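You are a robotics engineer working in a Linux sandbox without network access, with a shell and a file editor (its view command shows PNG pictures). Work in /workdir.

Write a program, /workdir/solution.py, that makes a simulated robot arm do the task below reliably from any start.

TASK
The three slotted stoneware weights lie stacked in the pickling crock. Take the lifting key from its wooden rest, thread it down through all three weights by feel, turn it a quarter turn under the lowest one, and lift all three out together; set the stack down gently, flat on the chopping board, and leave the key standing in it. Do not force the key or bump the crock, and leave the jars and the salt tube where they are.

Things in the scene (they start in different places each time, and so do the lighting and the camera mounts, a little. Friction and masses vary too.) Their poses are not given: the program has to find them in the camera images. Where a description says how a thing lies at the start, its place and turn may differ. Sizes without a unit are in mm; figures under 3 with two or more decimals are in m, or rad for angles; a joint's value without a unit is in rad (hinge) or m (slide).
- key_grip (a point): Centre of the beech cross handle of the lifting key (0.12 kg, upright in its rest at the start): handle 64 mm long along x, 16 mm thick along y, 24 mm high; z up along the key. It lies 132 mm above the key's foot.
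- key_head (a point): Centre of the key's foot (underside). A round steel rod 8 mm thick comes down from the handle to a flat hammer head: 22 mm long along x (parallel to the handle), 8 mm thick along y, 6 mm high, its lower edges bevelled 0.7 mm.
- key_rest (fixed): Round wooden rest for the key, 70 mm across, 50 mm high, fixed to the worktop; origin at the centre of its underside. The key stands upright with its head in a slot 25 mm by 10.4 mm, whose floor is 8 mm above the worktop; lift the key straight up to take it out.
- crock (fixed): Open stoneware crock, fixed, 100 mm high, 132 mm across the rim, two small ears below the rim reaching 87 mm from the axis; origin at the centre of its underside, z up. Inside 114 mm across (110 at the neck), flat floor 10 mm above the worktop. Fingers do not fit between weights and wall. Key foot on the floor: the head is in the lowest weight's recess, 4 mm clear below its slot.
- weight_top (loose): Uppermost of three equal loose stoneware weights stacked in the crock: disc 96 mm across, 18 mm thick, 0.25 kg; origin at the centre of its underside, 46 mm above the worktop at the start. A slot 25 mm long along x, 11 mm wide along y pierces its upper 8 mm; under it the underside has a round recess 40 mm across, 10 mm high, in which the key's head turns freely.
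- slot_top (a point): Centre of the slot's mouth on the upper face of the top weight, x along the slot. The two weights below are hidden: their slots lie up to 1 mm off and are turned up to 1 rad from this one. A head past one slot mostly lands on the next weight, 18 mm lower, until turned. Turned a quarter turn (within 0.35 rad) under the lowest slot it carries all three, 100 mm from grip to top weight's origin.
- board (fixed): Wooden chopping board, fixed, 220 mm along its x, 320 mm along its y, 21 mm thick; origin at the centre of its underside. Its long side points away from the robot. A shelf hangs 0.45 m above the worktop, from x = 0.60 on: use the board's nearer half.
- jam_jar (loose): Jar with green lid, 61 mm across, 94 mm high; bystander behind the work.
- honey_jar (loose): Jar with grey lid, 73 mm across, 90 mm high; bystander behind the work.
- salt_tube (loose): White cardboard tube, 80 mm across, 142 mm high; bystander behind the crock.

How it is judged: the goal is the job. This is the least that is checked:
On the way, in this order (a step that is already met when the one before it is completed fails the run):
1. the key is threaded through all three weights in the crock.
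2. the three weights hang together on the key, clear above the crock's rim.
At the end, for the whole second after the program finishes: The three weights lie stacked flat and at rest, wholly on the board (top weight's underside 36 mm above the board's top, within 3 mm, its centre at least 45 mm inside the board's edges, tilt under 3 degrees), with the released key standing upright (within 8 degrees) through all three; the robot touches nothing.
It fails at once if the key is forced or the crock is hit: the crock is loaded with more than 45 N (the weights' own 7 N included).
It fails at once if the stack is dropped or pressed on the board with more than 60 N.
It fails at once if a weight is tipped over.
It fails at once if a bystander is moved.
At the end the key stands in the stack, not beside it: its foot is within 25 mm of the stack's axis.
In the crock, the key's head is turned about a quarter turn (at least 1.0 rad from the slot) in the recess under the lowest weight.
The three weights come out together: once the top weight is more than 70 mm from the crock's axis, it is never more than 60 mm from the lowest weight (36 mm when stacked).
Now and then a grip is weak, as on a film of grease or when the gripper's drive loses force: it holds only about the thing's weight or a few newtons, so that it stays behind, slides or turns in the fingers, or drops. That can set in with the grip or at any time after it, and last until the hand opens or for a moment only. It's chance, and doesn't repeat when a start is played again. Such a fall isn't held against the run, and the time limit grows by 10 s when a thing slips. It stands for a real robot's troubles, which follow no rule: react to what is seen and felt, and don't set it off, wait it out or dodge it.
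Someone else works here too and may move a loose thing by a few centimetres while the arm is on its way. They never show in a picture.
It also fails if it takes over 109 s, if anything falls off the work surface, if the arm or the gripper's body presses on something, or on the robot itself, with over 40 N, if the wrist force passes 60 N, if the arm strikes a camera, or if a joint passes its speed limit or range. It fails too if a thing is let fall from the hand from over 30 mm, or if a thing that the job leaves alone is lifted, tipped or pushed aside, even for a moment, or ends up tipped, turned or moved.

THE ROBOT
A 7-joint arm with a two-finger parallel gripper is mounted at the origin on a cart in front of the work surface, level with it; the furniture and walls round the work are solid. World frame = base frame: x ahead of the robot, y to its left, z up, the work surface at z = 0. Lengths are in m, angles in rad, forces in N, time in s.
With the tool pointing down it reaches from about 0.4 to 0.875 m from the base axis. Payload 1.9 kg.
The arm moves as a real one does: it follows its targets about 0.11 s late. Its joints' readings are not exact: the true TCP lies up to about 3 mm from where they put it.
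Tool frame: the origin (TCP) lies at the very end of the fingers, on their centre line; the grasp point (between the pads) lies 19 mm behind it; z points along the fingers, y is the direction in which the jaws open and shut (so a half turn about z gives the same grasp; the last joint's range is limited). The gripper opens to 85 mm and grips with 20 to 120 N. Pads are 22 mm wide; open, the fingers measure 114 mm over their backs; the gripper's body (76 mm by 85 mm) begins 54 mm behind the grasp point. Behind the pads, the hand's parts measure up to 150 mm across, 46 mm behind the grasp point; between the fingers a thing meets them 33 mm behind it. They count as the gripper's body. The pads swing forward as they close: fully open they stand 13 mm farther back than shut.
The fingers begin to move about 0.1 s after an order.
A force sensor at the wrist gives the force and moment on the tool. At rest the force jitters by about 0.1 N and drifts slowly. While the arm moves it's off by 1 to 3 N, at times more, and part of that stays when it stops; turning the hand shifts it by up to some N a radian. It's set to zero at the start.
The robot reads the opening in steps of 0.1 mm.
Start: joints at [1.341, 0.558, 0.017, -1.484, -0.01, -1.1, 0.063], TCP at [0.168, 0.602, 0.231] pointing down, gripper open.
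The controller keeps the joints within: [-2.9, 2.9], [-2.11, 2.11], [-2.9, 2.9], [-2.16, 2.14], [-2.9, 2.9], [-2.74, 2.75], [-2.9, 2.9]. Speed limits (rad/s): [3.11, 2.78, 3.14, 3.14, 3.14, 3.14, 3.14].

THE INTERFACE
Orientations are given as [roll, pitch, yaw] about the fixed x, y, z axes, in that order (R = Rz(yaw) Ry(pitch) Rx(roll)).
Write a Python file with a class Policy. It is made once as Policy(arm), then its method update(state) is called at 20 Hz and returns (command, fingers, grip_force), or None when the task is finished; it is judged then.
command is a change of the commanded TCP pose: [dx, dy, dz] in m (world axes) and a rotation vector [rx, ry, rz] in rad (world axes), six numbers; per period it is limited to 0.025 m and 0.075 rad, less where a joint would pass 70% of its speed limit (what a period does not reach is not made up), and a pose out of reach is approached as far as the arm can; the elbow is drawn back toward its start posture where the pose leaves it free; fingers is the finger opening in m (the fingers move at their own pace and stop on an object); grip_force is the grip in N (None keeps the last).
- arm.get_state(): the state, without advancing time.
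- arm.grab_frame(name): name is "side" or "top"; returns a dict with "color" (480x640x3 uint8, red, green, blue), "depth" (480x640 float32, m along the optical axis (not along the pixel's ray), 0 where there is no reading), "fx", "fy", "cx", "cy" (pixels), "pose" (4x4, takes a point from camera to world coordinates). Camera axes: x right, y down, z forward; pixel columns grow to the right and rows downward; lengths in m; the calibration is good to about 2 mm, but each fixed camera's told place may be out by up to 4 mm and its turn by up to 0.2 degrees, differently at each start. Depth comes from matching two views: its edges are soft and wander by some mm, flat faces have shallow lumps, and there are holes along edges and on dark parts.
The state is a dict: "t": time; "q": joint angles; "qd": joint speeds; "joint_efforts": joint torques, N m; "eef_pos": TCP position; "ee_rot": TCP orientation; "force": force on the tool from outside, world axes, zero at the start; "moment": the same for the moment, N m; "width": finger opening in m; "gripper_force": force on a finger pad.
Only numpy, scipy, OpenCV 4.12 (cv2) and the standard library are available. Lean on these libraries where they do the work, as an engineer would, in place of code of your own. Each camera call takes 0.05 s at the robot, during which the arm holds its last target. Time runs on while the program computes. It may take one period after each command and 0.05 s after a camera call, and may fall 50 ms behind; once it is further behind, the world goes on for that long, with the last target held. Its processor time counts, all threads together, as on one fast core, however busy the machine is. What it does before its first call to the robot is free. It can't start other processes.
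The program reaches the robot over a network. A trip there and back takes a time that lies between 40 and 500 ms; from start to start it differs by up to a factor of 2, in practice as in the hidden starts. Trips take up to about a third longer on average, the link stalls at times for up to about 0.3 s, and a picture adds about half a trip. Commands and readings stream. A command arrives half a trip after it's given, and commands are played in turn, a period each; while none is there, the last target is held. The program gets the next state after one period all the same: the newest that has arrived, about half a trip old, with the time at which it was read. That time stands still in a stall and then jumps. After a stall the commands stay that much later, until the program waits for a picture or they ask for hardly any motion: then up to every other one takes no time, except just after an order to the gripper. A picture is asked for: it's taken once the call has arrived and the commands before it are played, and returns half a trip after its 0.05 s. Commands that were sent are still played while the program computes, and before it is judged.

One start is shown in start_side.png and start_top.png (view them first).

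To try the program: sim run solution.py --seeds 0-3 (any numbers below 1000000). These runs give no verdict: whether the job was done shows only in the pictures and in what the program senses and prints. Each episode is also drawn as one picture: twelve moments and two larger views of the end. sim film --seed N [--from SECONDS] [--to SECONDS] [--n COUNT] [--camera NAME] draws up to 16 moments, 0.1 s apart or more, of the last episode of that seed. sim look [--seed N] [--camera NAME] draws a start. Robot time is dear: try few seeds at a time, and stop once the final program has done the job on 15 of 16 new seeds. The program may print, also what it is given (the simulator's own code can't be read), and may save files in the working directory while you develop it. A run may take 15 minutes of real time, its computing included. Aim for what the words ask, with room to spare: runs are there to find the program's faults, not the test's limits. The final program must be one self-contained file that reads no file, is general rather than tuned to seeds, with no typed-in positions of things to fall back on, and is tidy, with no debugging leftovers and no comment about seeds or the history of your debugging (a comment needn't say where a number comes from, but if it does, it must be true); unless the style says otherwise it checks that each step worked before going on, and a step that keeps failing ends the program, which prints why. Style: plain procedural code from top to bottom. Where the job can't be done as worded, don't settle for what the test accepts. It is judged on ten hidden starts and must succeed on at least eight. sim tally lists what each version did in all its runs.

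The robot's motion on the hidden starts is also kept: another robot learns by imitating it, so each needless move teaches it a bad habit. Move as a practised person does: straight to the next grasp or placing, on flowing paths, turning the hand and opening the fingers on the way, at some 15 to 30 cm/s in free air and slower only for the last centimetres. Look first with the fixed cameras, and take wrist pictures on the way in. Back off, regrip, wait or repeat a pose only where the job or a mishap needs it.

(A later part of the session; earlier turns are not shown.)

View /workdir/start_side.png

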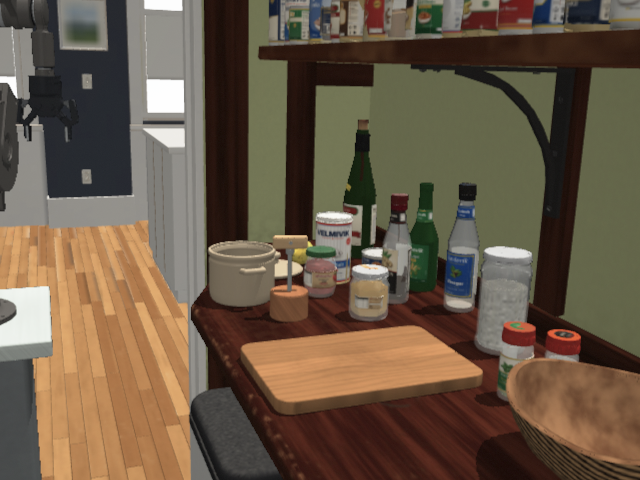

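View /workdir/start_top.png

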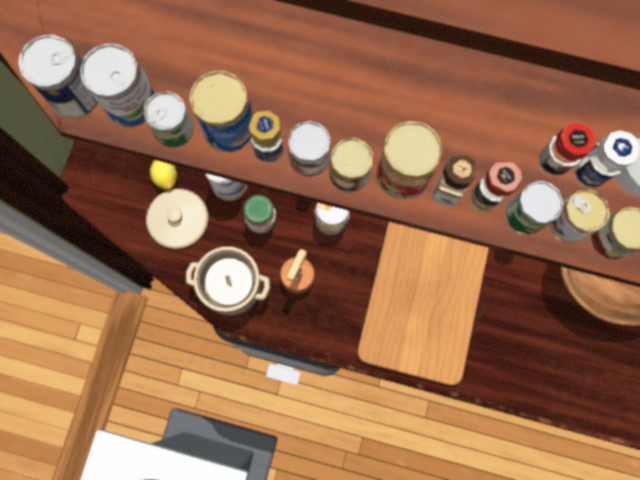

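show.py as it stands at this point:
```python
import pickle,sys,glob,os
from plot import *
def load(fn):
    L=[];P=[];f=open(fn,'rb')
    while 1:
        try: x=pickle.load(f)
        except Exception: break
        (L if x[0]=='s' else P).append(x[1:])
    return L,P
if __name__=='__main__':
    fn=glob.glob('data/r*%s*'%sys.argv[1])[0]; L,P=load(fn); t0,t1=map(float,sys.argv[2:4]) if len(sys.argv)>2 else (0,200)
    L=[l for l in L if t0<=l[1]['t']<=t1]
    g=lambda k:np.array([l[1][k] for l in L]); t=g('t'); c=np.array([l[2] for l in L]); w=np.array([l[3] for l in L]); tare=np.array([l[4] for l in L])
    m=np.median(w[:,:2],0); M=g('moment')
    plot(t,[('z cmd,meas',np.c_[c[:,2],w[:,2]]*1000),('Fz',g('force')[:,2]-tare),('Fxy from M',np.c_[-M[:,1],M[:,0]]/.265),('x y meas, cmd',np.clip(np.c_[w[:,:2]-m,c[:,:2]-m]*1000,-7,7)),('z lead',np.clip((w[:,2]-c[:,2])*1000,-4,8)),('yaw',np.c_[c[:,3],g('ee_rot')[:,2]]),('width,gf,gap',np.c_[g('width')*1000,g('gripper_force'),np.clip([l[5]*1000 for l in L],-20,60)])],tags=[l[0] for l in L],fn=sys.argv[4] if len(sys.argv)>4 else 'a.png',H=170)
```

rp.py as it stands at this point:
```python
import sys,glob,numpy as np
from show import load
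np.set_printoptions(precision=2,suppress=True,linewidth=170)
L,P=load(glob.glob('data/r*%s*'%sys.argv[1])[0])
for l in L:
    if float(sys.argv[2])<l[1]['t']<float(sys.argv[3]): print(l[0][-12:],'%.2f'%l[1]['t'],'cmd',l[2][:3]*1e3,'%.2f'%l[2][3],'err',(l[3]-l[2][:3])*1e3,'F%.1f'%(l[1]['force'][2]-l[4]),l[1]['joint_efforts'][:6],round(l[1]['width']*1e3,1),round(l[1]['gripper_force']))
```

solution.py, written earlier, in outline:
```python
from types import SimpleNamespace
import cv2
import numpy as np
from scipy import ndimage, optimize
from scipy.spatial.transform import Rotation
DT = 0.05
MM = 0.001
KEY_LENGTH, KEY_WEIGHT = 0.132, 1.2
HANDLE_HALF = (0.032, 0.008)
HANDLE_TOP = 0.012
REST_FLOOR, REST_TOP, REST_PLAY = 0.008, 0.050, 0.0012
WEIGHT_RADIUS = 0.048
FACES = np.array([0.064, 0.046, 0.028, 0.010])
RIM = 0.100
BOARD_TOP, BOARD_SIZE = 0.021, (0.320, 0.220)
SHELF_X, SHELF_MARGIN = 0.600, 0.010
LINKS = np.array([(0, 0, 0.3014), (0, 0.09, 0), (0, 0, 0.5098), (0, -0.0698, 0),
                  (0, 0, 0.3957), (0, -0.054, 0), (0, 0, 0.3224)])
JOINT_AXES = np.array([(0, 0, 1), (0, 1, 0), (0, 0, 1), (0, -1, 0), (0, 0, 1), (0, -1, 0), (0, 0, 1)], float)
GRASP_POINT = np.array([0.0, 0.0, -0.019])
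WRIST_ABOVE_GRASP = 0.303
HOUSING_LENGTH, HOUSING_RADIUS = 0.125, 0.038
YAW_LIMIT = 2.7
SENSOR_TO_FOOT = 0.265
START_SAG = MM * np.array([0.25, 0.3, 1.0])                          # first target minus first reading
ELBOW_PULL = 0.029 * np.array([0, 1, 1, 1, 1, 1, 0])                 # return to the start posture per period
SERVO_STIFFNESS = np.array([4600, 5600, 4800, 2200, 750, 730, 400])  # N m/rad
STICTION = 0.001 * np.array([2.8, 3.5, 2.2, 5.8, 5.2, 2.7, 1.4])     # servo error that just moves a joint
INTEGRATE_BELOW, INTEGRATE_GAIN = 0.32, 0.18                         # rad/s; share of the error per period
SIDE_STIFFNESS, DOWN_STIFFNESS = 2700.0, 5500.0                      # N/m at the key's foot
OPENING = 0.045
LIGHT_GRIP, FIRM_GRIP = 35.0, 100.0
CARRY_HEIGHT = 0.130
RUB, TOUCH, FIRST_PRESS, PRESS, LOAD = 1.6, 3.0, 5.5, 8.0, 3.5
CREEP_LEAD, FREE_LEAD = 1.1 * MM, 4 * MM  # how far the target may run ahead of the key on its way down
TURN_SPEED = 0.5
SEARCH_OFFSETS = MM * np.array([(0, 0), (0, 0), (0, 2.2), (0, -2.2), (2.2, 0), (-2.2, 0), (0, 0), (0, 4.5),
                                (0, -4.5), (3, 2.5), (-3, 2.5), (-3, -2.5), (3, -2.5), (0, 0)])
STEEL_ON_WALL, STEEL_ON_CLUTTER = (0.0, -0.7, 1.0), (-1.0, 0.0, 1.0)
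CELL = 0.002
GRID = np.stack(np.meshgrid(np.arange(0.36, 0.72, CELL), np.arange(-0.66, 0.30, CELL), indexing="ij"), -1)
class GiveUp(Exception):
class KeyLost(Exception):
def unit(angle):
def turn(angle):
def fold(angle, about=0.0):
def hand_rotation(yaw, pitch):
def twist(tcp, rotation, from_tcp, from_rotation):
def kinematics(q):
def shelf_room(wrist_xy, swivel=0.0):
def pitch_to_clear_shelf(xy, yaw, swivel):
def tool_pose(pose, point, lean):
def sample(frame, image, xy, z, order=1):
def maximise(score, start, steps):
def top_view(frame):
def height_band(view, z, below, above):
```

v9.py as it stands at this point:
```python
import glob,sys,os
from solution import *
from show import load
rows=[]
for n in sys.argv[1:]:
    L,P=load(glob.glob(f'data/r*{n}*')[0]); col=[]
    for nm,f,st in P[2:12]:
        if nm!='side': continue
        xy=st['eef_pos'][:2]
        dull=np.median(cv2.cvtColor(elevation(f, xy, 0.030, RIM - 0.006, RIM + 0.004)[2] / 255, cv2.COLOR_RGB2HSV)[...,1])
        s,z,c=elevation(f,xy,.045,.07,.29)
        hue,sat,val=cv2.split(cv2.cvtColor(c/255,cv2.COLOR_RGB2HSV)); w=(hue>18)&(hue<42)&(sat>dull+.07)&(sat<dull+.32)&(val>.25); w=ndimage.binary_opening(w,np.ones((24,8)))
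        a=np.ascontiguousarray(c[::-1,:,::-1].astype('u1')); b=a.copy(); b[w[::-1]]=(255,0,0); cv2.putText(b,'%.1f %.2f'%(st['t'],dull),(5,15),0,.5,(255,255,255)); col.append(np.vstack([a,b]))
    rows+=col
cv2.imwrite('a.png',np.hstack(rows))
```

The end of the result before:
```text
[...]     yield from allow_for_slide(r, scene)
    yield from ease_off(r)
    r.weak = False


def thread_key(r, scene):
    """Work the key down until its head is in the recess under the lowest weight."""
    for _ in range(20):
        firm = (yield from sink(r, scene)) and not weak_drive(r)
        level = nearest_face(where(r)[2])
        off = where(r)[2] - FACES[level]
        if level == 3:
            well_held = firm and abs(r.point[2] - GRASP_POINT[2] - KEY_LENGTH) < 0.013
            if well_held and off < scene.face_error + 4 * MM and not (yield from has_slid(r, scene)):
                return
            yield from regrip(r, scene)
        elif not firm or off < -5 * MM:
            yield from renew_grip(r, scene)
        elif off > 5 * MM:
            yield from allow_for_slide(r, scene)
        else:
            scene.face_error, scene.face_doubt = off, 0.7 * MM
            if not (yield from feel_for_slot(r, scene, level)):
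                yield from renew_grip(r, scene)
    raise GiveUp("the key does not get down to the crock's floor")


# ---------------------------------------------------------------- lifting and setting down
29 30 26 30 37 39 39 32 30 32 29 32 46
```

```bash
cd /workdir && cat > ends.py <<'E'
import sys,glob,os,cv2,numpy as np
ims=[]
for s in sys.argv[1:]:
    f=max(glob.glob(f'pics/film_*_{s}.png'),key=os.path.getmtime); a=cv2.imread(f)
    im=np.hstack([a[850:1070,170:490],a[850:1070,770:1090]]); im=cv2.resize(im,None,fx=1.45,fy=1.45,interpolation=cv2.INTER_CUBIC); cv2.putText(im,s,(5,25),0,.9,(0,255,255),2); ims.append(im)
cv2.imwrite('a.png',np.vstack([np.hstack(ims[i:i+2]) for i in range(0,len(ims),2)]))
E
sim run solution.py --seeds 100-105; python3 ends.py 100 101 102 103 104 105
```

View /workdir/a.png

```text
seed 100: ran (34.5 s, 0.07 s of it while the program computed)
  peaks (forces smoothed over 0.04 s; joint_speed as a share of its limit): {'wrist_N': 17.44, 'joint_speed': 0.32}
seed 101: ran (30.49 s, 0.1 s of it while the program computed)
  peaks (forces smoothed over 0.04 s; joint_speed as a share of its limit): {'wrist_N': 9.78, 'joint_speed': 0.32}
seed 102: ran (34.34 s, 0.09 s of it while the program computed)
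  peaks (forces smoothed over 0.04 s; joint_speed as a share of its limit): {'wrist_N': 13.42, 'joint_speed': 0.32}
seed 103: stopped at 109.01 s: out of time (109.01 s, 0.09 s of it while the program computed)
  peaks (forces smoothed over 0.04 s; joint_speed as a share of its limit): {'wrist_N': 29.28, 'joint_speed': 0.36}
seed 104: ran (34.0 s)
  peaks (forces smoothed over 0.04 s; joint_speed as a share of its limit): {'wrist_N': 15.11, 'joint_speed': 0.33}
seed 105: ran (32.49 s, 0.09 s of it while the program computed)
  peaks (forces smoothed over 0.04 s; joint_speed as a share of its limit): {'wrist_N': 11.39, 'joint_speed': 0.37}
seed 100 drawn, picture: /workdir/pics/film_58_100.png
seed 101 drawn, picture: /workdir/pics/film_58_101.png
seed 102 drawn, picture: /workdir/pics/film_58_102.png
seed 103 drawn, picture: /workdir/pics/film_58_103.png
seed 104 drawn, picture: /workdir/pics/film_58_104.png
seed 105 drawn, picture: /workdir/pics/film_58_105.png
6 run
```

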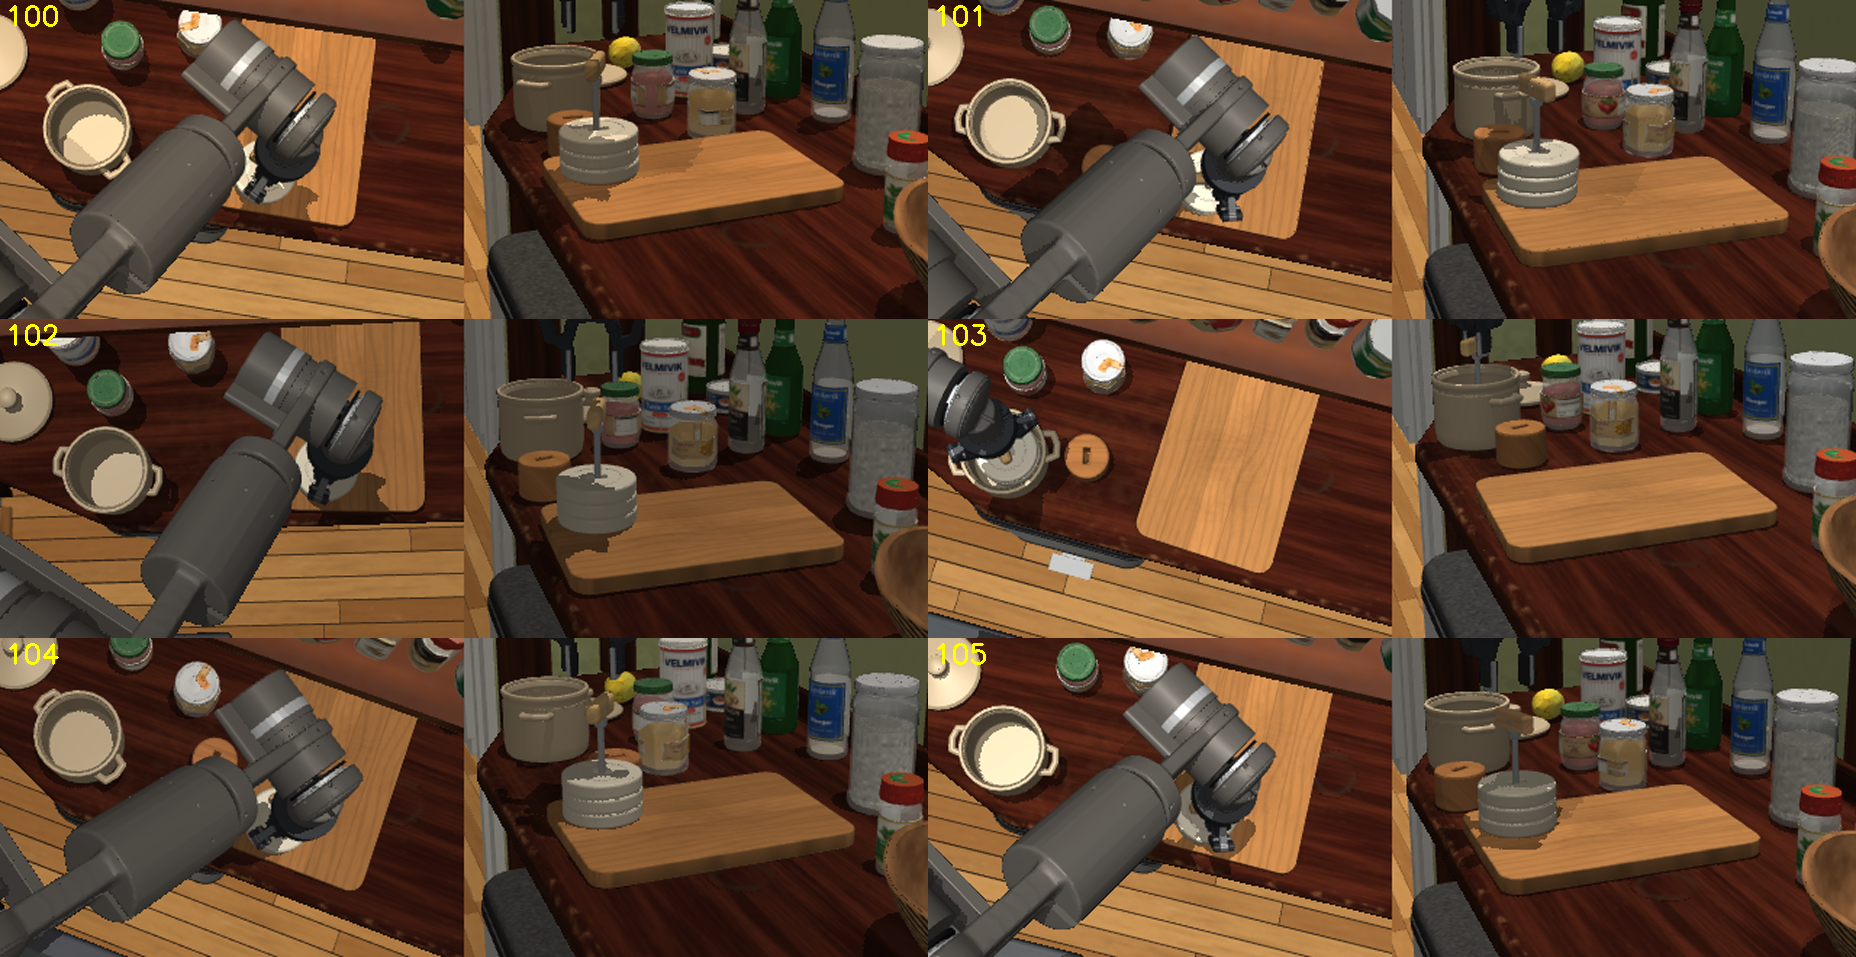

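```bash
cd /workdir && cat sol_dev6.py harness.txt > dev.py; sim run dev.py --seeds 103; n=$(ls -t data | head -1 | tr -dc 0-9); echo $n; python3 show.py $n 4 110
```

View /workdir/a.png

View /workdir/pics/film_58_103.png

```text
seed 103: ran (46.63 s, 0.11 s of it while the program computed)
  peaks (forces smoothed over 0.04 s; joint_speed as a share of its limit): {'wrist_N': 18.94, 'joint_speed': 0.36}
  printed:
    /workdir/data/r26248712.pkl
    side [ -5.4   4.   -1.  -14.8 -10.   -4.7] 0.026
    through 0 15.5 tries 4 [-2.  -2.4] 0.43 0.3
    through 1 30.1 tries 3 [-1.7 -0.2] 1.03 0.3
    foot seen 2.6 yaw 1.03
    end [-0.01061866  0.01983447]
seed 103 drawn, picture: /workdir/pics/film_59_103.png
1 run
26248712
```

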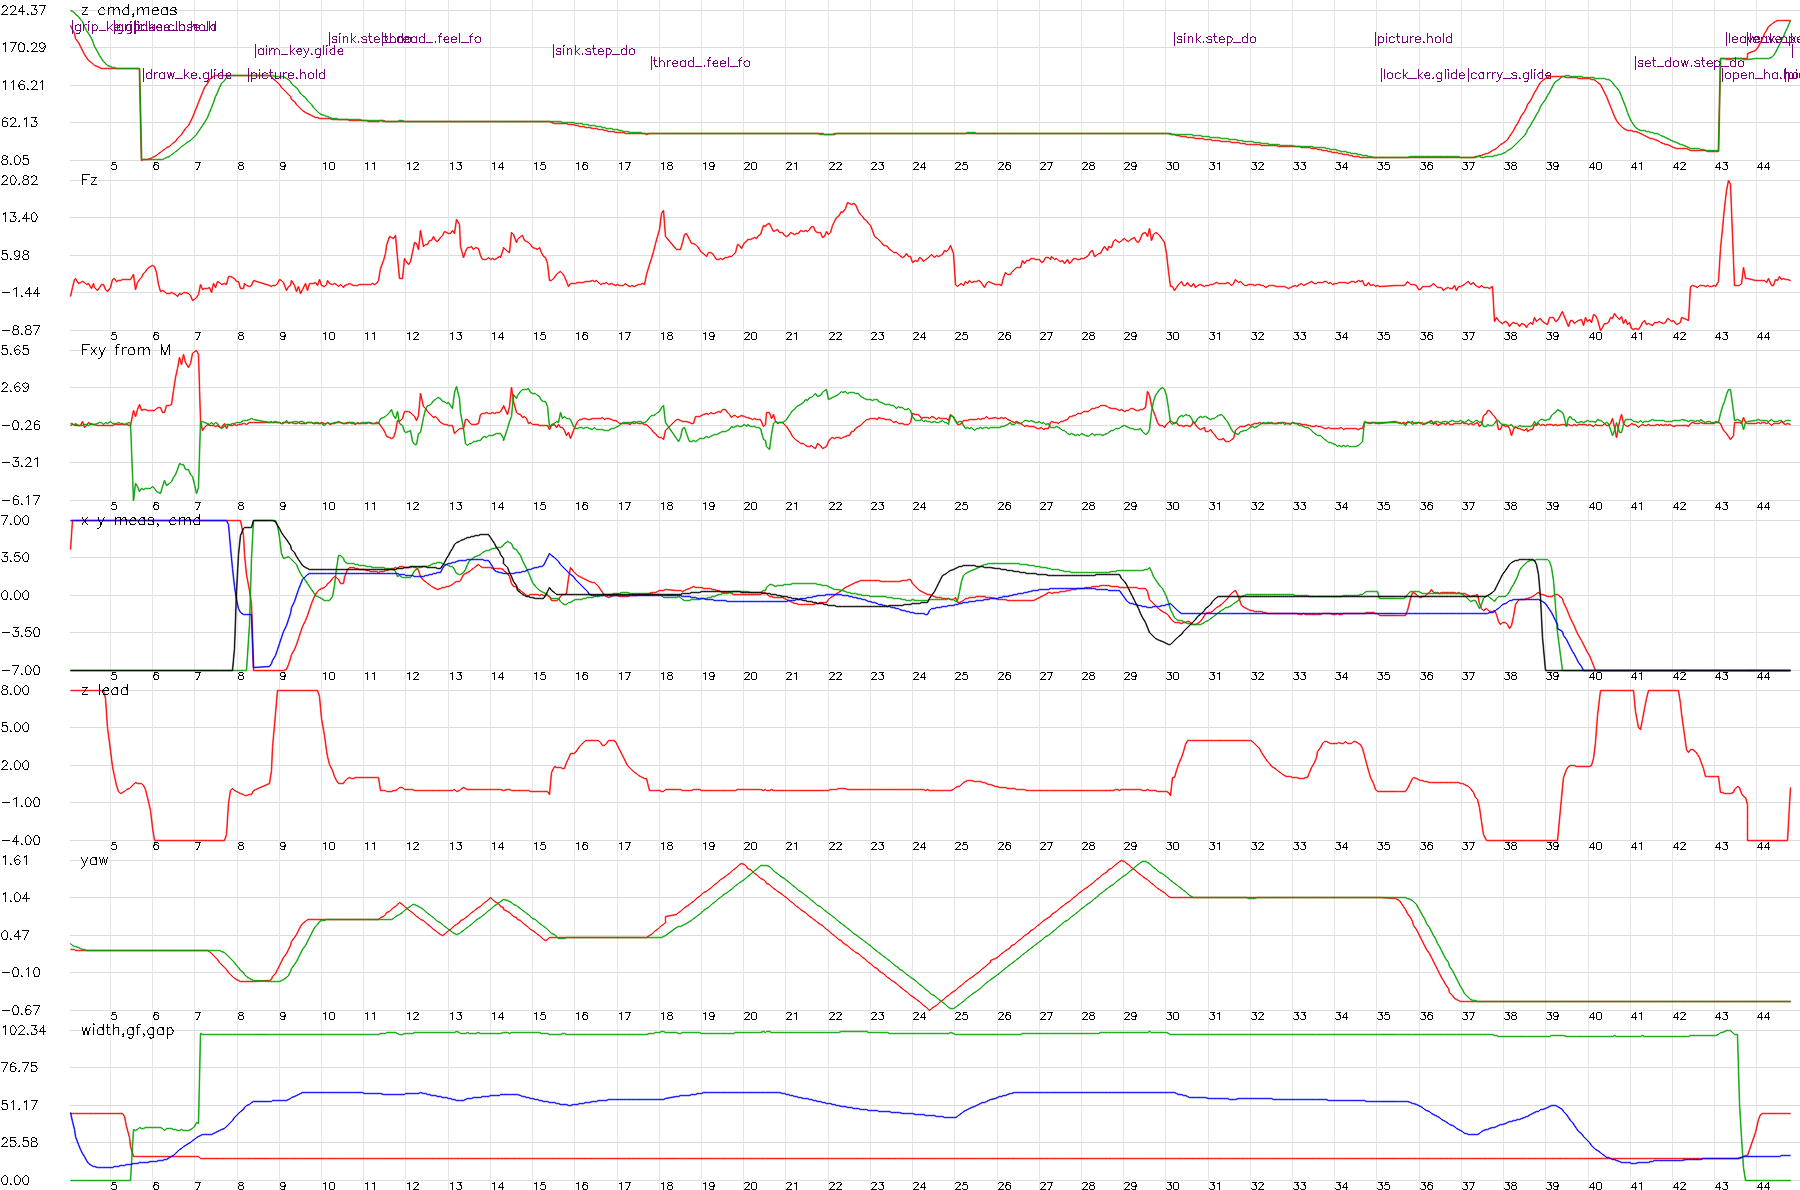

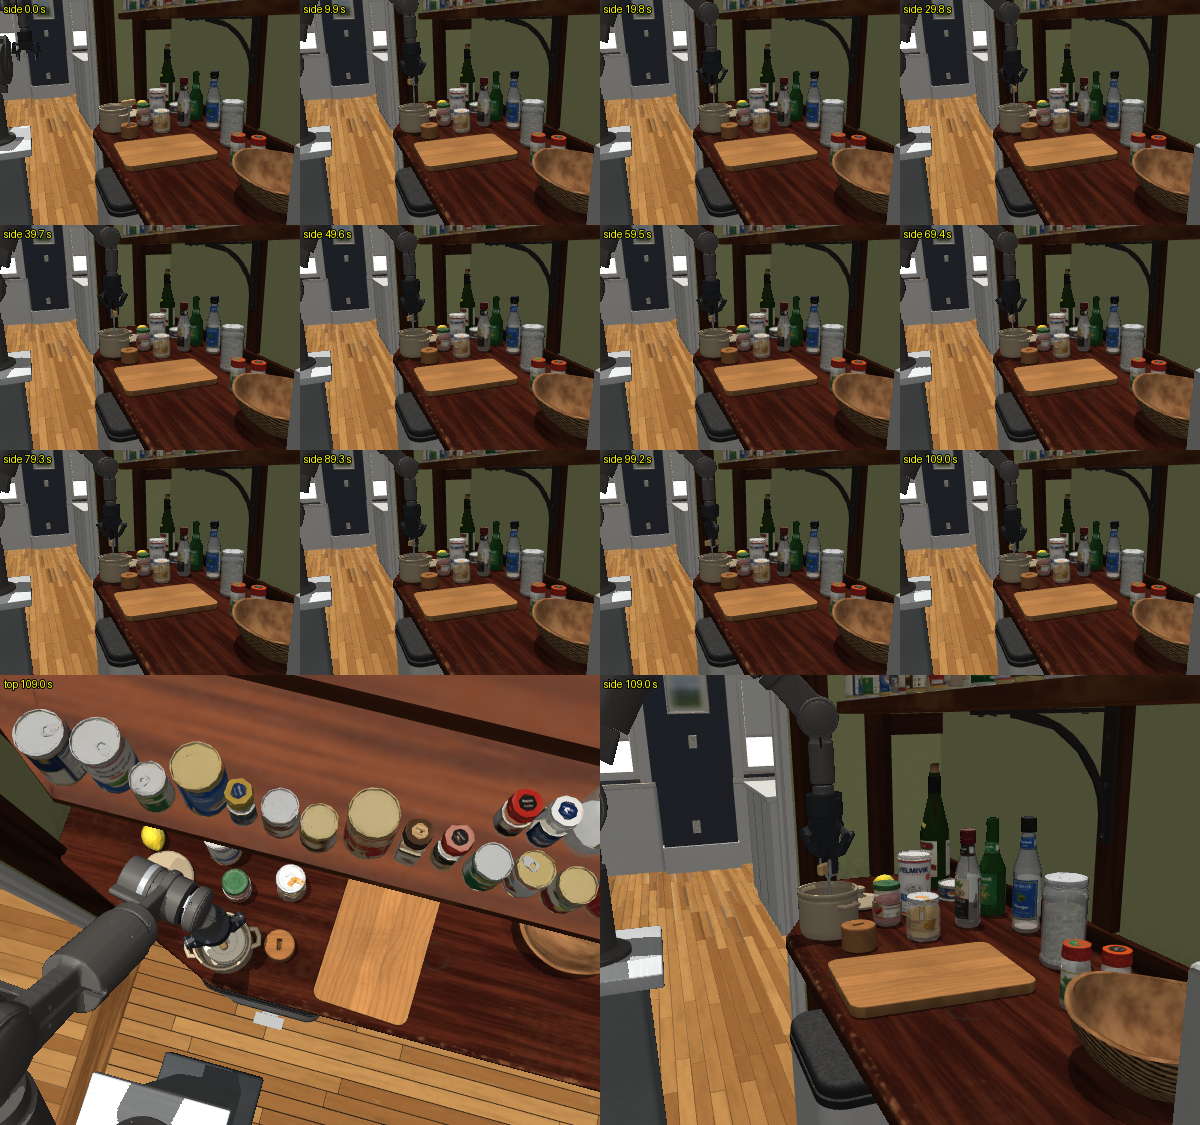

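```bash
cd /workdir && cat > v10.py <<'E'
import glob,sys,os
from solution import *
from show import load
cols=[]
for n in sys.argv[1:]:
    L,P=load(glob.glob(f'data/r*{n}*')[0]); f,st=P[2][1:]; tcp=st['eef_pos']; v=top_view(P[0][1]); c,w,sy=find_crock(v)
    cr,rise=see_crock(f,c); fi=see_finger(f,tcp[:2],tcp[2]+rise); z0=tcp[2]-.113; rod=see_rod(f,tcp[:2],z0+.01,z0+.09,STEEL_ON_WALL)
    s,z,col=elevation(f,tcp[:2],.075,.03,.31); a=np.ascontiguousarray(col[::-1,:,::-1].astype('u1')); a=cv2.resize(a,None,fx=2,fy=2,interpolation=cv2.INTER_CUBIC)
    X=lambda s_:int((s_+.075)*4000); Y=lambda z_:int((.31-z_)*4000)
    cv2.line(a,(X(fi),Y(tcp[2]+.04)),(X(fi),Y(tcp[2])),(0,0,255)); cv2.line(a,(X(rod[0]),Y(z0+.01)),(X(rod[0]+.08*rod[1]),Y(z0+.09)),(255,0,0))
    o=(c-tcp[:2])@unit(across_view(f['pose'][:2,3],c))+cr
    for k in (-1,1): cv2.line(a,(X(o+k*.0645),Y(.03)),(X(o+k*.0645),Y(.1)),(0,255,0))
    G=w+patch(.075,.00025)[:a.shape[1],:a.shape[1]]; t=np.uint8(np.dstack([sample(v,np.float32(P[0][1]['color'][...,k]),G,.064) for k in (2,1,0)]))
    cv2.circle(t,(300,300),192,(0,0,255)); Pp=np.array([(-12.5,-5.5),(12.5,-5.5),(12.5,5.5),(-12.5,5.5)])@turn(sy).T*4+300; cv2.polylines(t,[np.int32(Pp[:,::-1])],True,(255,0,0))
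    t=cv2.resize(t,(a.shape[1],a.shape[1])); print(n,np.round(np.array([cr,rise,fi,rod[0]])*1000,1),round(sy,2),np.round((w-c)*1000,1))
    cols.append(np.vstack([a,t]))
cv2.imwrite('a.png',np.hstack(cols))
E
python3 v10.py 26248712 24800678 24643634
```

View /workdir/a.png

```text
26248712 [ -5.4   4.  -10.  -14.7] 0.71 [ 2.4 -0.9]
24800678 [ -7.4  -4.   -5.5 -12.2] -0.55 [ 0.8 -0.9]
24643634 [-0.  -2.6 -5.  -6.2] -0.19 [2.1 1.8]
```

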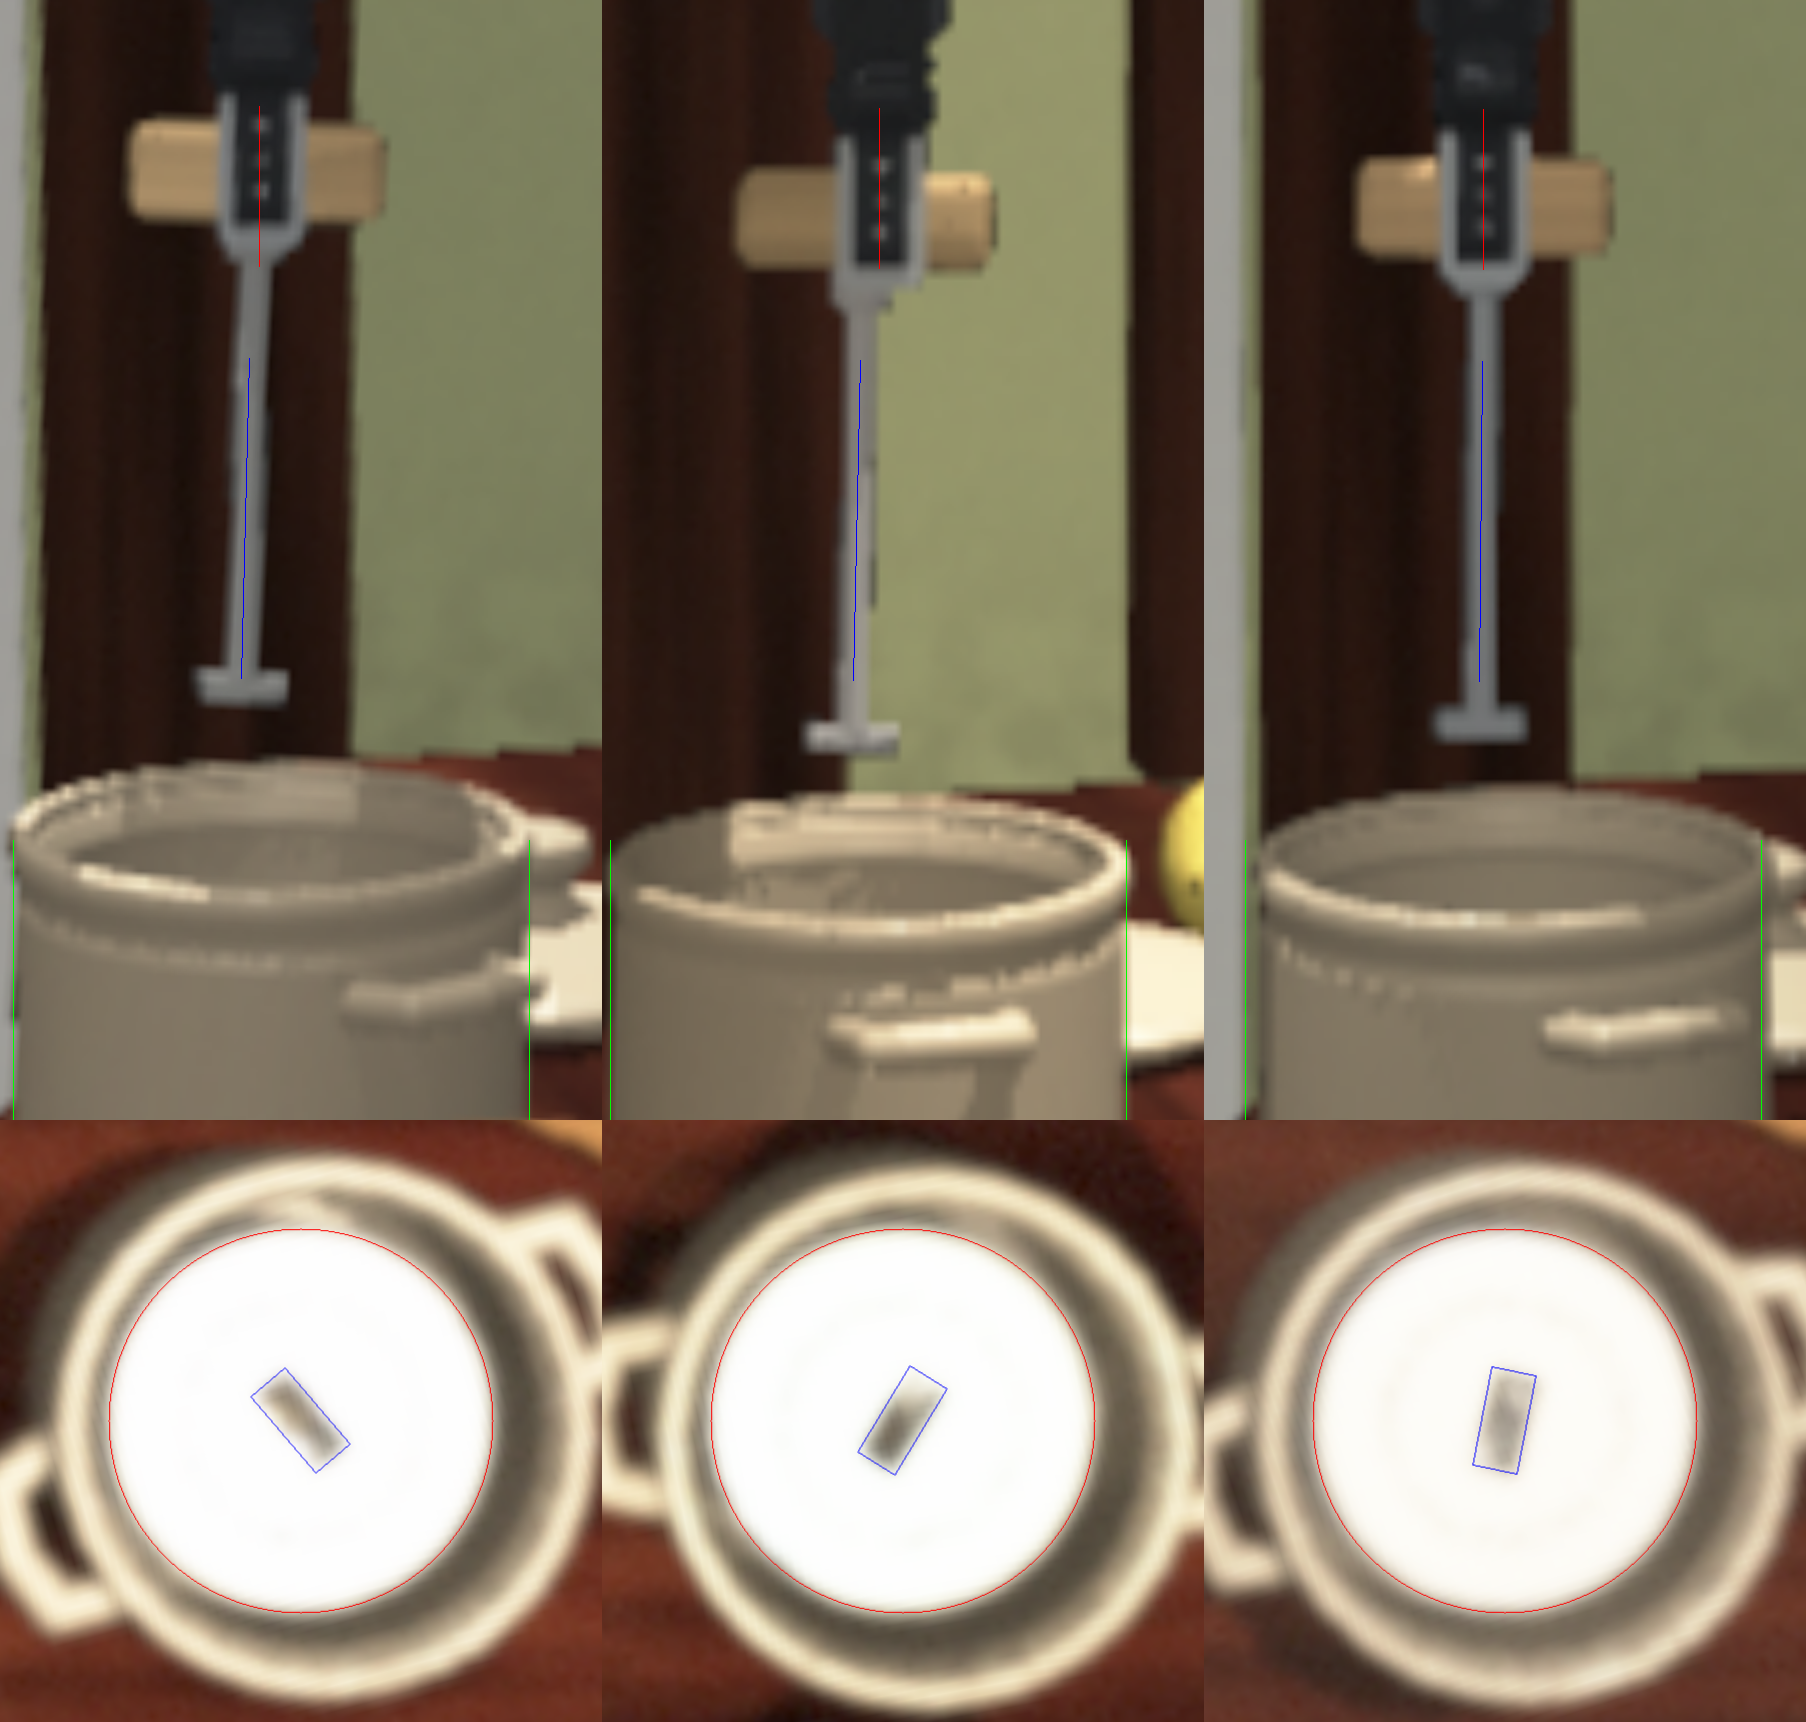

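```bash
cd /workdir && python3 rp.py 26248712 8.0 8.9 | cut -c1-75; python3 rp.py 26248712 10.4 15.6 | cut -c1-82 | awk 'NR%3==0'; python3 - <<'E'
from solution import *
from show import load
import pickle
ims=[]
fr=[load('data/r26248712.pkl')[1][0][1]]+pickle.load(open('tops.pkl','rb'))
for i,f in enumerate(fr):
    v=top_view(f); c,w,sy=find_crock(v); print(np.round((w-c)*1000,1),end=' ')
    if i in (0,27,30):
        G=c+patch(.075,.00025); t=np.uint8(np.dstack([sample(v,np.float32(f['color'][...,k]),G,.097) for k in (2,1,0)]))
        cv2.circle(t,(300,300),264,(255,0,0)); cv2.circle(t,(300,300),220,(255,0,0)); ims.append(t)
cv2.imwrite('a.png',np.hstack(ims))
E
```

View /workdir/a.png

```text
raw_ke.glide 8.04 cmd [497.64 -44.18 130.  ] -0.22 err [ 11.25 -49.41  -0.2
raw_ke.glide 8.09 cmd [497.23 -42.4  130.  ] -0.23 err [  9.4  -41.32  -0.2
raw_ke.glide 8.14 cmd [497.07 -41.73 130.  ] -0.23 err [  7.34 -32.16  -0.3
raw_ke.glide 8.18 cmd [497.04 -41.6  130.  ] -0.23 err [  5.62 -24.54  -0.4
picture.hold 8.23 cmd [497.04 -41.6  130.  ] -0.23 err [  3.76 -16.11  -0.4
picture.hold 8.28 cmd [497.04 -41.6  130.  ] -0.23 err [ 2.21 -9.06 -0.38] 
picture.hold 8.34 cmd [497.04 -41.6  130.  ] -0.23 err [ 0.92 -2.91 -0.39] 
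im_key.glide 8.39 cmd [492.13 -40.44 129.87] -0.23 err [-0.52  0.33 -0.05] 
im_key.glide 8.76 cmd [492.22 -40.49 129.32] -0.22 err [-0.61  0.16  0.54] 
im_key.glide 8.81 cmd [492.43 -40.61 128.03] -0.20 err [-0.97  0.1   1.59] 
im_key.glide 8.85 cmd [492.77 -40.81 125.88] -0.16 err [-1.56  0.2   3.44] 
sink.step_do 10.51 cmd [500.84 -45.5   66.1 ] 0.71 err [-0.94  1.01  0.52] F-0.4 [
sink.step_do 10.66 cmd [500.84 -45.5   65.63] 0.71 err [0.62 0.51 0.97] F0.2 [ 13.
sink.step_do 10.81 cmd [500.84 -45.5   65.16] 0.71 err [0.5  0.48 0.97] F-0.1 [ 13
sink.step_do 10.96 cmd [500.84 -45.5   64.68] 0.71 err [0.39 0.34 1.02] F0.2 [ 14.
sink.step_do 11.11 cmd [500.84 -45.5   64.21] 0.71 err [0.27 0.24 1.01] F0.2 [ 13.
sink.step_do 11.26 cmd [500.84 -45.5   63.74] 0.71 err [0.19 0.18 1.  ] F0.2 [ 13.
ead_.feel_fo 11.41 cmd [500.84 -45.5   64.33] 0.73 err [0.2  0.15 0.  ] F3.3 [ 13.
ead_.feel_fo 11.55 cmd [500.84 -45.5   64.25] 0.81 err [ 0.34  0.09 -0.09] F7.9 [ 
ead_.feel_fo 11.70 cmd [500.84 -45.5   64.14] 0.88 err [ 0.54 -0.04 -0.05] F9.2 [-
ead_.feel_fo 11.86 cmd [500.8  -45.45  64.15] 0.96 err [ 0.69 -0.68  0.22] F1.3 [-
ead_.feel_fo 12.00 cmd [500.72 -45.36  64.2 ] 0.88 err [ 0.72 -0.94  0.05] F4.8 [-
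ead_.feel_fo 12.16 cmd [500.65 -45.27  64.22] 0.81 err [ 0.83 -0.75  0.  ] F6.4 [ 
ead_.feel_fo 12.31 cmd [500.59 -45.27  64.18] 0.73 err [ 0.55 -0.1  -0.  ] F7.1 [ 
ead_.feel_fo 12.46 cmd [500.66 -45.29  64.14] 0.66 err [-0.57  0.01 -0.01] F8.1 [ 
ead_.feel_fo 12.60 cmd [500.78 -45.34  64.1 ] 0.58 err [-1.09  0.26 -0.03] F8.8 [ 
ead_.feel_fo 12.76 cmd [500.95 -45.4   64.06] 0.51 err [-1.57  0.5  -0.02] F8.7 [ 
ead_.feel_fo 12.91 cmd [501.63 -44.85  64.03] 0.48 err [-2.04 -0.19 -0.02] F10.6 [
ead_.feel_fo 13.05 cmd [501.82 -43.89  64.01] 0.56 err [-2.08 -1.34 -0.01] F10.3 [
ead_.feel_fo 13.21 cmd [501.99 -43.02  63.97] 0.63 err [-1.89 -2.87 -0.09] F13.1 [
ead_.feel_fo 13.36 cmd [502.1  -42.72  64.03] 0.71 err [-1.29 -3.06  0.16] F5.4 [-
ead_.feel_fo 13.51 cmd [502.15 -42.51  64.11] 0.78 err [-1.08 -2.22  0.05] F7.5 [-
ead_.feel_fo 13.66 cmd [502.15 -42.38  64.17] 0.86 err [-0.63 -1.96  0.03] F7.4 [-
ead_.feel_fo 13.81 cmd [502.13 -42.29  64.22] 0.93 err [-0.66 -1.69  0.04] F5.1 [-
ead_.feel_fo 13.96 cmd [502.12 -42.24  64.25] 1.01 err [-0.72 -1.49  0.02] F5.5 [-
ead_.feel_fo 14.11 cmd [501.18 -43.14  64.27] 0.98 err [ 0.18 -0.43  0.02] F5.1 [-
ead_.feel_fo 14.25 cmd [500.95 -44.17  64.28] 0.91 err [0.36 0.71 0.  ] F5.5 [-14.
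ead_.feel_fo 14.41 cmd [500.85 -45.35  64.27] 0.83 err [0.02 2.44 0.01] F6.6 [ 20.
ead_.feel_fo 14.56 cmd [500.89 -46.63  64.21] 0.76 err [-1.23  3.07 -0.08] F10.1 [
ead_.feel_fo 14.71 cmd [500.99 -47.71  64.19] 0.68 err [-1.71  3.43 -0.03] F9.7 [ 
ead_.feel_fo 14.86 cmd [501.15 -48.02  64.13] 0.61 err [-2.31  2.54 -0.06] F8.6 [ 
ead_.feel_fo 15.01 cmd [501.33 -48.18  64.01] 0.53 err [-2.42  1.44 -0.11] F7.4 [ 
ead_.feel_fo 15.16 cmd [501.5  -48.22  63.87] 0.46 err [-2.64  0.72 -0.12] F7.5 [ 
ead_.feel_fo 15.30 cmd [501.98 -47.91  63.71] 0.38 err [-3.13  0.12 -0.14] F5.4 [ 
sink.step_do 15.46 cmd [502.54 -47.45  61.61] 0.43 err [-4.16 -0.75  1.43] F0.8 [ 
[ 2.4 -0.9] [-1.1 -0. ] [1.3 0.7] [-2.1 -0.7] [2.3 1.4] [1.5 0.6] [-2.3  0.8] [2.7 1.7] [-0.4 -1.5] [1.2 2.7] [ 1.3 -0.1] [-0.6 -1.2] [-1.5  1.9] [-0.1  2.6] [1.1 2.6] [0.1 0. ] [-0.5 -1.5] [2.7 1.3] [ 0.2 -2.1] [-1.  0.] [-0.9  1.2] [1.5 1.3] [2.  2.8] [0.4 2.5] [2.2 1.5] [0.9 1.9] [-0.9  0.8] [2.1 1.8] [2.5 2. ] [-2.   0.7] [-2.5 -1.4] [1.2 3.5] [ 0.8 -0.9]
```

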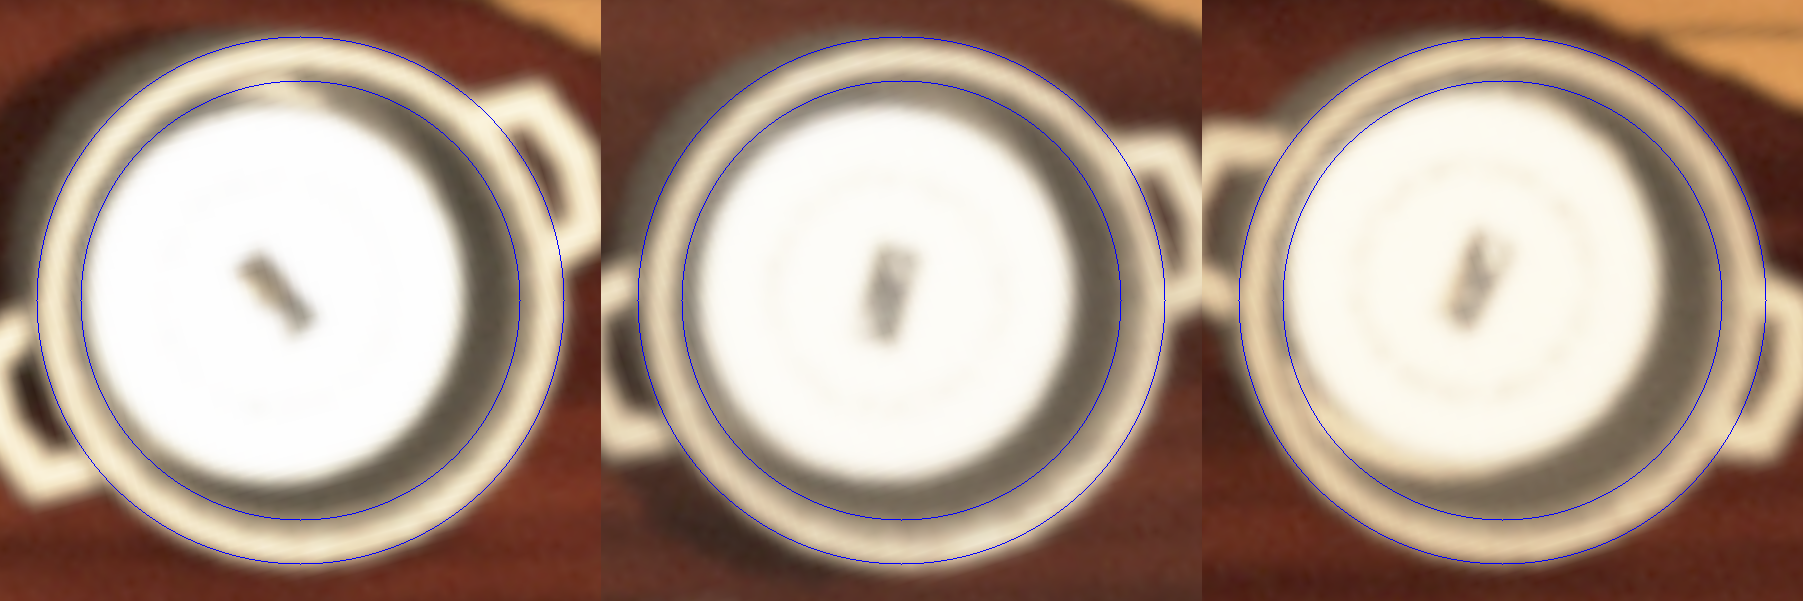

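```bash
cd /workdir && cat mt.py msim.py
```

```text
import os; os.environ['OMP_NUM_THREADS']=os.environ['OPENBLAS_NUM_THREADS']='1'
import sys,io,contextlib,pickle,numpy as np,multiprocessing as mp
import solution as S, msim
for a in sys.argv[2:]:
    k,v=a.split('='); setattr(S,k,float(v))
exec(open('gap.txt').read(),S.__dict__)
def mthread(r,c,y,_):
    sc=S.SimpleNamespace(side_camera=np.array([.16,-1.38]),weight=c,slot=c,slot_yaw=y,face_error=0.,face_doubt=.002,lock_yaw=None,searches={})
    yield from S.glide(r,([*c,.076,y,0],.09),([*c,.067,y,0],.025),blend=.3)
    yield from S.thread_key(r,sc); yield from S.lock_key(r,sc); yield from S.hold(r,.6)
def sfh(r,sc,g,xy):
    yield from S.hold(r,.4)
    return g
S.mthread=mthread; S.see_foot_height=sfh
def one(seed,save=False):
    rng=np.random.default_rng(seed); c=np.array([rng.uniform(.485,.52),rng.uniform(-.06,-.005)]); y=rng.uniform(-1.57,1.57)
    faces=np.array(S.FACES)+rng.normal(0,.0006); e=rng.normal(0,.0008,2)
    a=msim.Arm([*c,.233],-.25,rng,faces,[y,y+rng.uniform(-1,1),y+rng.uniform(-1,1)],[np.zeros(2),rng.uniform(-.0007,.0007,2),rng.uniform(-.0007,.0007,2)],c,lat=int(rng.integers(2,7)),thr=rng.uniform(.31,.34),fs=rng.uniform(.88,1.12,7))
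    S.START_SAG=np.zeros(3); P=S.Policy(a); r=P.robot; r.home=msim.Q0; S.set_point(r,np.array([0,0,.113]))
    P.steps=S.mthread(r,c+e,S.fold(y+rng.normal(0,.06)),-.25) if hasattr(S,'mthread') else S.thread(r,c+e,S.fold(y+rng.normal(0,.06)),-.25)
    st=a.get_state(); out=io.StringIO(); gap=1; L=[]; pk={}
    with contextlib.redirect_stdout(out):
        while a.t<90:
            o=P.update(st)
            if o is None: break
            g=P.steps; names=[]
            while g is not None and hasattr(g,'gi_code'): names.append(g.gi_code.co_name); g=g.gi_yieldfrom
            tag=[n for n in names if n!='step'][-1]
            L.append(('s',tag,st,r.pose.copy(),S.where(r),0,S.shelf_gap(r))); gap=min(gap,L[-1][-1]); st=a.step(o[0]); pk[tag]=max(pk.get(tag,0),round(a.F))
    if save:
        with open('data/rmodel.pkl','wb') as f: [pickle.dump(l,f) for l in L]
    lock=abs(S.fold(r.pose[3]-a.slots[2]))
    return seed,a.lvl,round(a.t,1),round(a.peak),round(gap*1000),round(lock,2),a.lat,[l.split()[4] if l[0]=='t' else l[:7] for l in out.getvalue().splitlines()],pk
if __name__=='__main__':
    if sys.argv[1][0]=='s': print(one(int(sys.argv[1][1:]),True)); sys.exit()
    R=mp.Pool(4).map(one,range(int(sys.argv[1])))
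    for x in R:
        if len(R)<=24 or x[1]<3 or x[3]>27 or x[2]>40 or x[4]<4 or x[5]<1.25: print(*x)
    A=np.array([x[1:6] for x in R]); print('done',(A[:,0]==3).mean(),'time',A[:,1].mean().round(1),A[:,1].max(),'peak',np.percentile(A[:,2],[50,90,100]),'gap',A[:,3].min(),'lock',A[:,4].min())
"""Offline model of the servo and the three slots, for tuning the contact control."""
import numpy as np
from scipy.spatial.transform import Rotation as Rot
from k2 import fk
Q0=np.array([1.341,0.558,0.017,-1.484,-0.01,-1.1,0.063]); W=np.array([0,1,1,1,1,1,0])*.029
KP=np.array([6000,6800,5500,2700,1400,600,400.]); FR=np.array([13.5,20.5,11,13.5,4.2,2,.55]); M=np.array([4,5,2,1.5,.4,.15,.05]); KD=2*np.sqrt(KP*M)*.8
KP=KP*[.759,.819,.872,.819,.533,1.216,1]
PAR=[.07,4.04,.054,.41]
FLIP=np.diag([-1,-1,1.]); H=.0025
class Arm:
    def __init__(s,tcp,yaw,rng,faces,slots,offs,centre,lat=4,thr=.32,fs=1):
        s.rng=rng; s.fthr=rng.uniform(.1,3); s.stall=0; s.inn=-1; s.held=0; s.ps=.005; s.faces=faces; s.slots=list(slots); s.offs=[np.array(centre)+o for o in offs]; s.lat=lat; s.thr=thr; s.fr=FR*fs
        s.P=np.array(tcp,float); s.R=Rot.from_euler('xyz',[np.pi,0,yaw]).as_matrix(); s.x=np.array([0,.45,-.15,-1.8,.05,-.9,-yaw])
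        for i in range(25): s.ik(np.zeros(6),.2)
        s.q=s.x.copy(); s.qt=s.x.copy(); s.v=np.zeros(7); s.I=np.zeros(7); s.t=0; s.F=0; s.lvl=0; s.cq=[np.zeros(6)]*(lat//2+1); s.sq=[]; s.peak=0; s.log=[]
        for i in range(lat): s.step(np.zeros(6))
    def ik(s,d,g=1):
        s.P=s.P+d[:3]; s.R=Rot.from_rotvec(d[3:]).as_matrix()@s.R
        for it in range(2):
            ps,Rs,J=fk(s.x); Jp=np.linalg.pinv(J); Re=s.R@(Rs[-1]@FLIP).T
            e=np.r_[s.P-ps[-1],.5*(Re[2,1]-Re[1,2]),.5*(Re[0,2]-Re[2,0]),.5*(Re[1,0]-Re[0,1])]
            s.x=s.x+Jp@e+(it==0)*g*(np.eye(7)-Jp@J)@(W*(Q0-s.x))
    def get_state(s): return s.sq[-min(len(s.sq),s.lat-s.lat//2+1)]
    def step(s,d):
        s.cq.append(np.array(d)); x0=s.x.copy(); n=int(.05/H)
        if s.stall<=0 and s.t>1 and s.rng.random()<s.ps: s.stall=s.rng.integers(1,7)
        s.stall-=1; st=s.stall>=0
        s.held=s.held+1 if st else 0
        ready=len(s.cq)-(s.lat//2+1)-s.held
        if ready>1 and abs(s.cq[0][:3]).max()<5e-5 and abs(s.cq[0][3:]).max()<5e-4: s.ik(s.cq.pop(0))
        if ready>0: s.ik(s.cq.pop(0))
        ps,Rs,J=fk(s.q); foot=ps[-1]+Rs[-1][:,2]*.113; q1=s.q.copy(); yaw=np.arctan2(*(Rs[-1]@FLIP)[[1,0],0]); Jz=J[2]
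        L=s.lvl; face=s.faces[L]; sup=face
        if L<3:
            a=(yaw-s.slots[L]+np.pi/2)%np.pi-np.pi/2; c,sn=np.cos(s.slots[L]),np.sin(s.slots[L]); o=foot[:2]-s.offs[L]; o=np.abs([c*o[0]+sn*o[1],-sn*o[0]+c*o[1]])*1000
            over=max(o[0]+11*np.cos(a)+4*abs(np.sin(a))-12.5,o[1]+11*abs(np.sin(a))+4*np.cos(a)-5.5)
            s.inn=L if (s.inn==L or over<.55) and foot[2]<face-.0003 and s.F<1 or s.inn==L and foot[2]<face-.0002 else -1
            if over<.55 or s.inn==L:
                sup=s.faces[L+1]; s.slots[L]+=a-np.clip(a,-.15,.15)
            if foot[2]<face-.014: s.lvl+=1
        for i in range(n):
            tg=x0+(s.x-x0)*(i+1)/n; vt=(tg-s.qt)/PAR[0]; s.qt+=vt*H
            z=foot[2]+Jz@(s.q-q1); s.F=max(0,6e4*(sup-z)-300*(Jz@s.v)) if z<sup else 0
            e=s.qt-s.q
            if abs(vt).max()<s.thr and s.F<s.fthr: s.I+=PAR[1]*KP*e*H
            KD=KP*PAR[2]; tau=KP*e+KD*vt*PAR[3]+s.I+Jz*s.F; p=M*s.v+tau*H; f=s.fr*H*np.where(s.v==0,1.12,1)
            s.v=np.where(abs(p)>f,(p-np.sign(p)*s.fr*H)/(M+KD*H),0); s.q=s.q+s.v*H
        s.t+=.05; ps,Rs,J=fk(s.q); s.peak=max(s.peak,s.F)
        s.sq.append(dict(t=s.t,q=s.q.copy(),qd=s.v.copy(),eef_pos=ps[-1],ee_rot=Rot.from_matrix(Rs[-1]@FLIP).as_euler('xyz'),force=np.array([0,0,s.F])+s.rng.normal(0,.45,3),moment=np.zeros(3),width=.015,gripper_force=100))
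        if not st or not hasattr(s,'last'): s.last=s.get_state()
        return s.last
if __name__=='__main__':
    import pickle; from plot import plot
    log,_=pickle.load(open('data/e803785.pkl','rb')); log=log[80:]
    a=Arm([.49,-.04,.19],0,np.random.default_rng(0),[0]*4,[0]*3,[np.zeros(2)]*3,[0,0]); S=[a.step(l[3]) for l in log]
    c=np.array([l[2] for l in log])[:,:3]; c=np.vstack([c[:7],c[:-7]]); t=[s['t'] for s in S]
    plot(t,[('real',(np.array([l[1]['eef_pos'] for l in log])-c).clip(-.005,.005)*1e3),('model',(np.array([s['eef_pos'] for s in S])-c).clip(-.005,.005)*1e3)],H=350)
```

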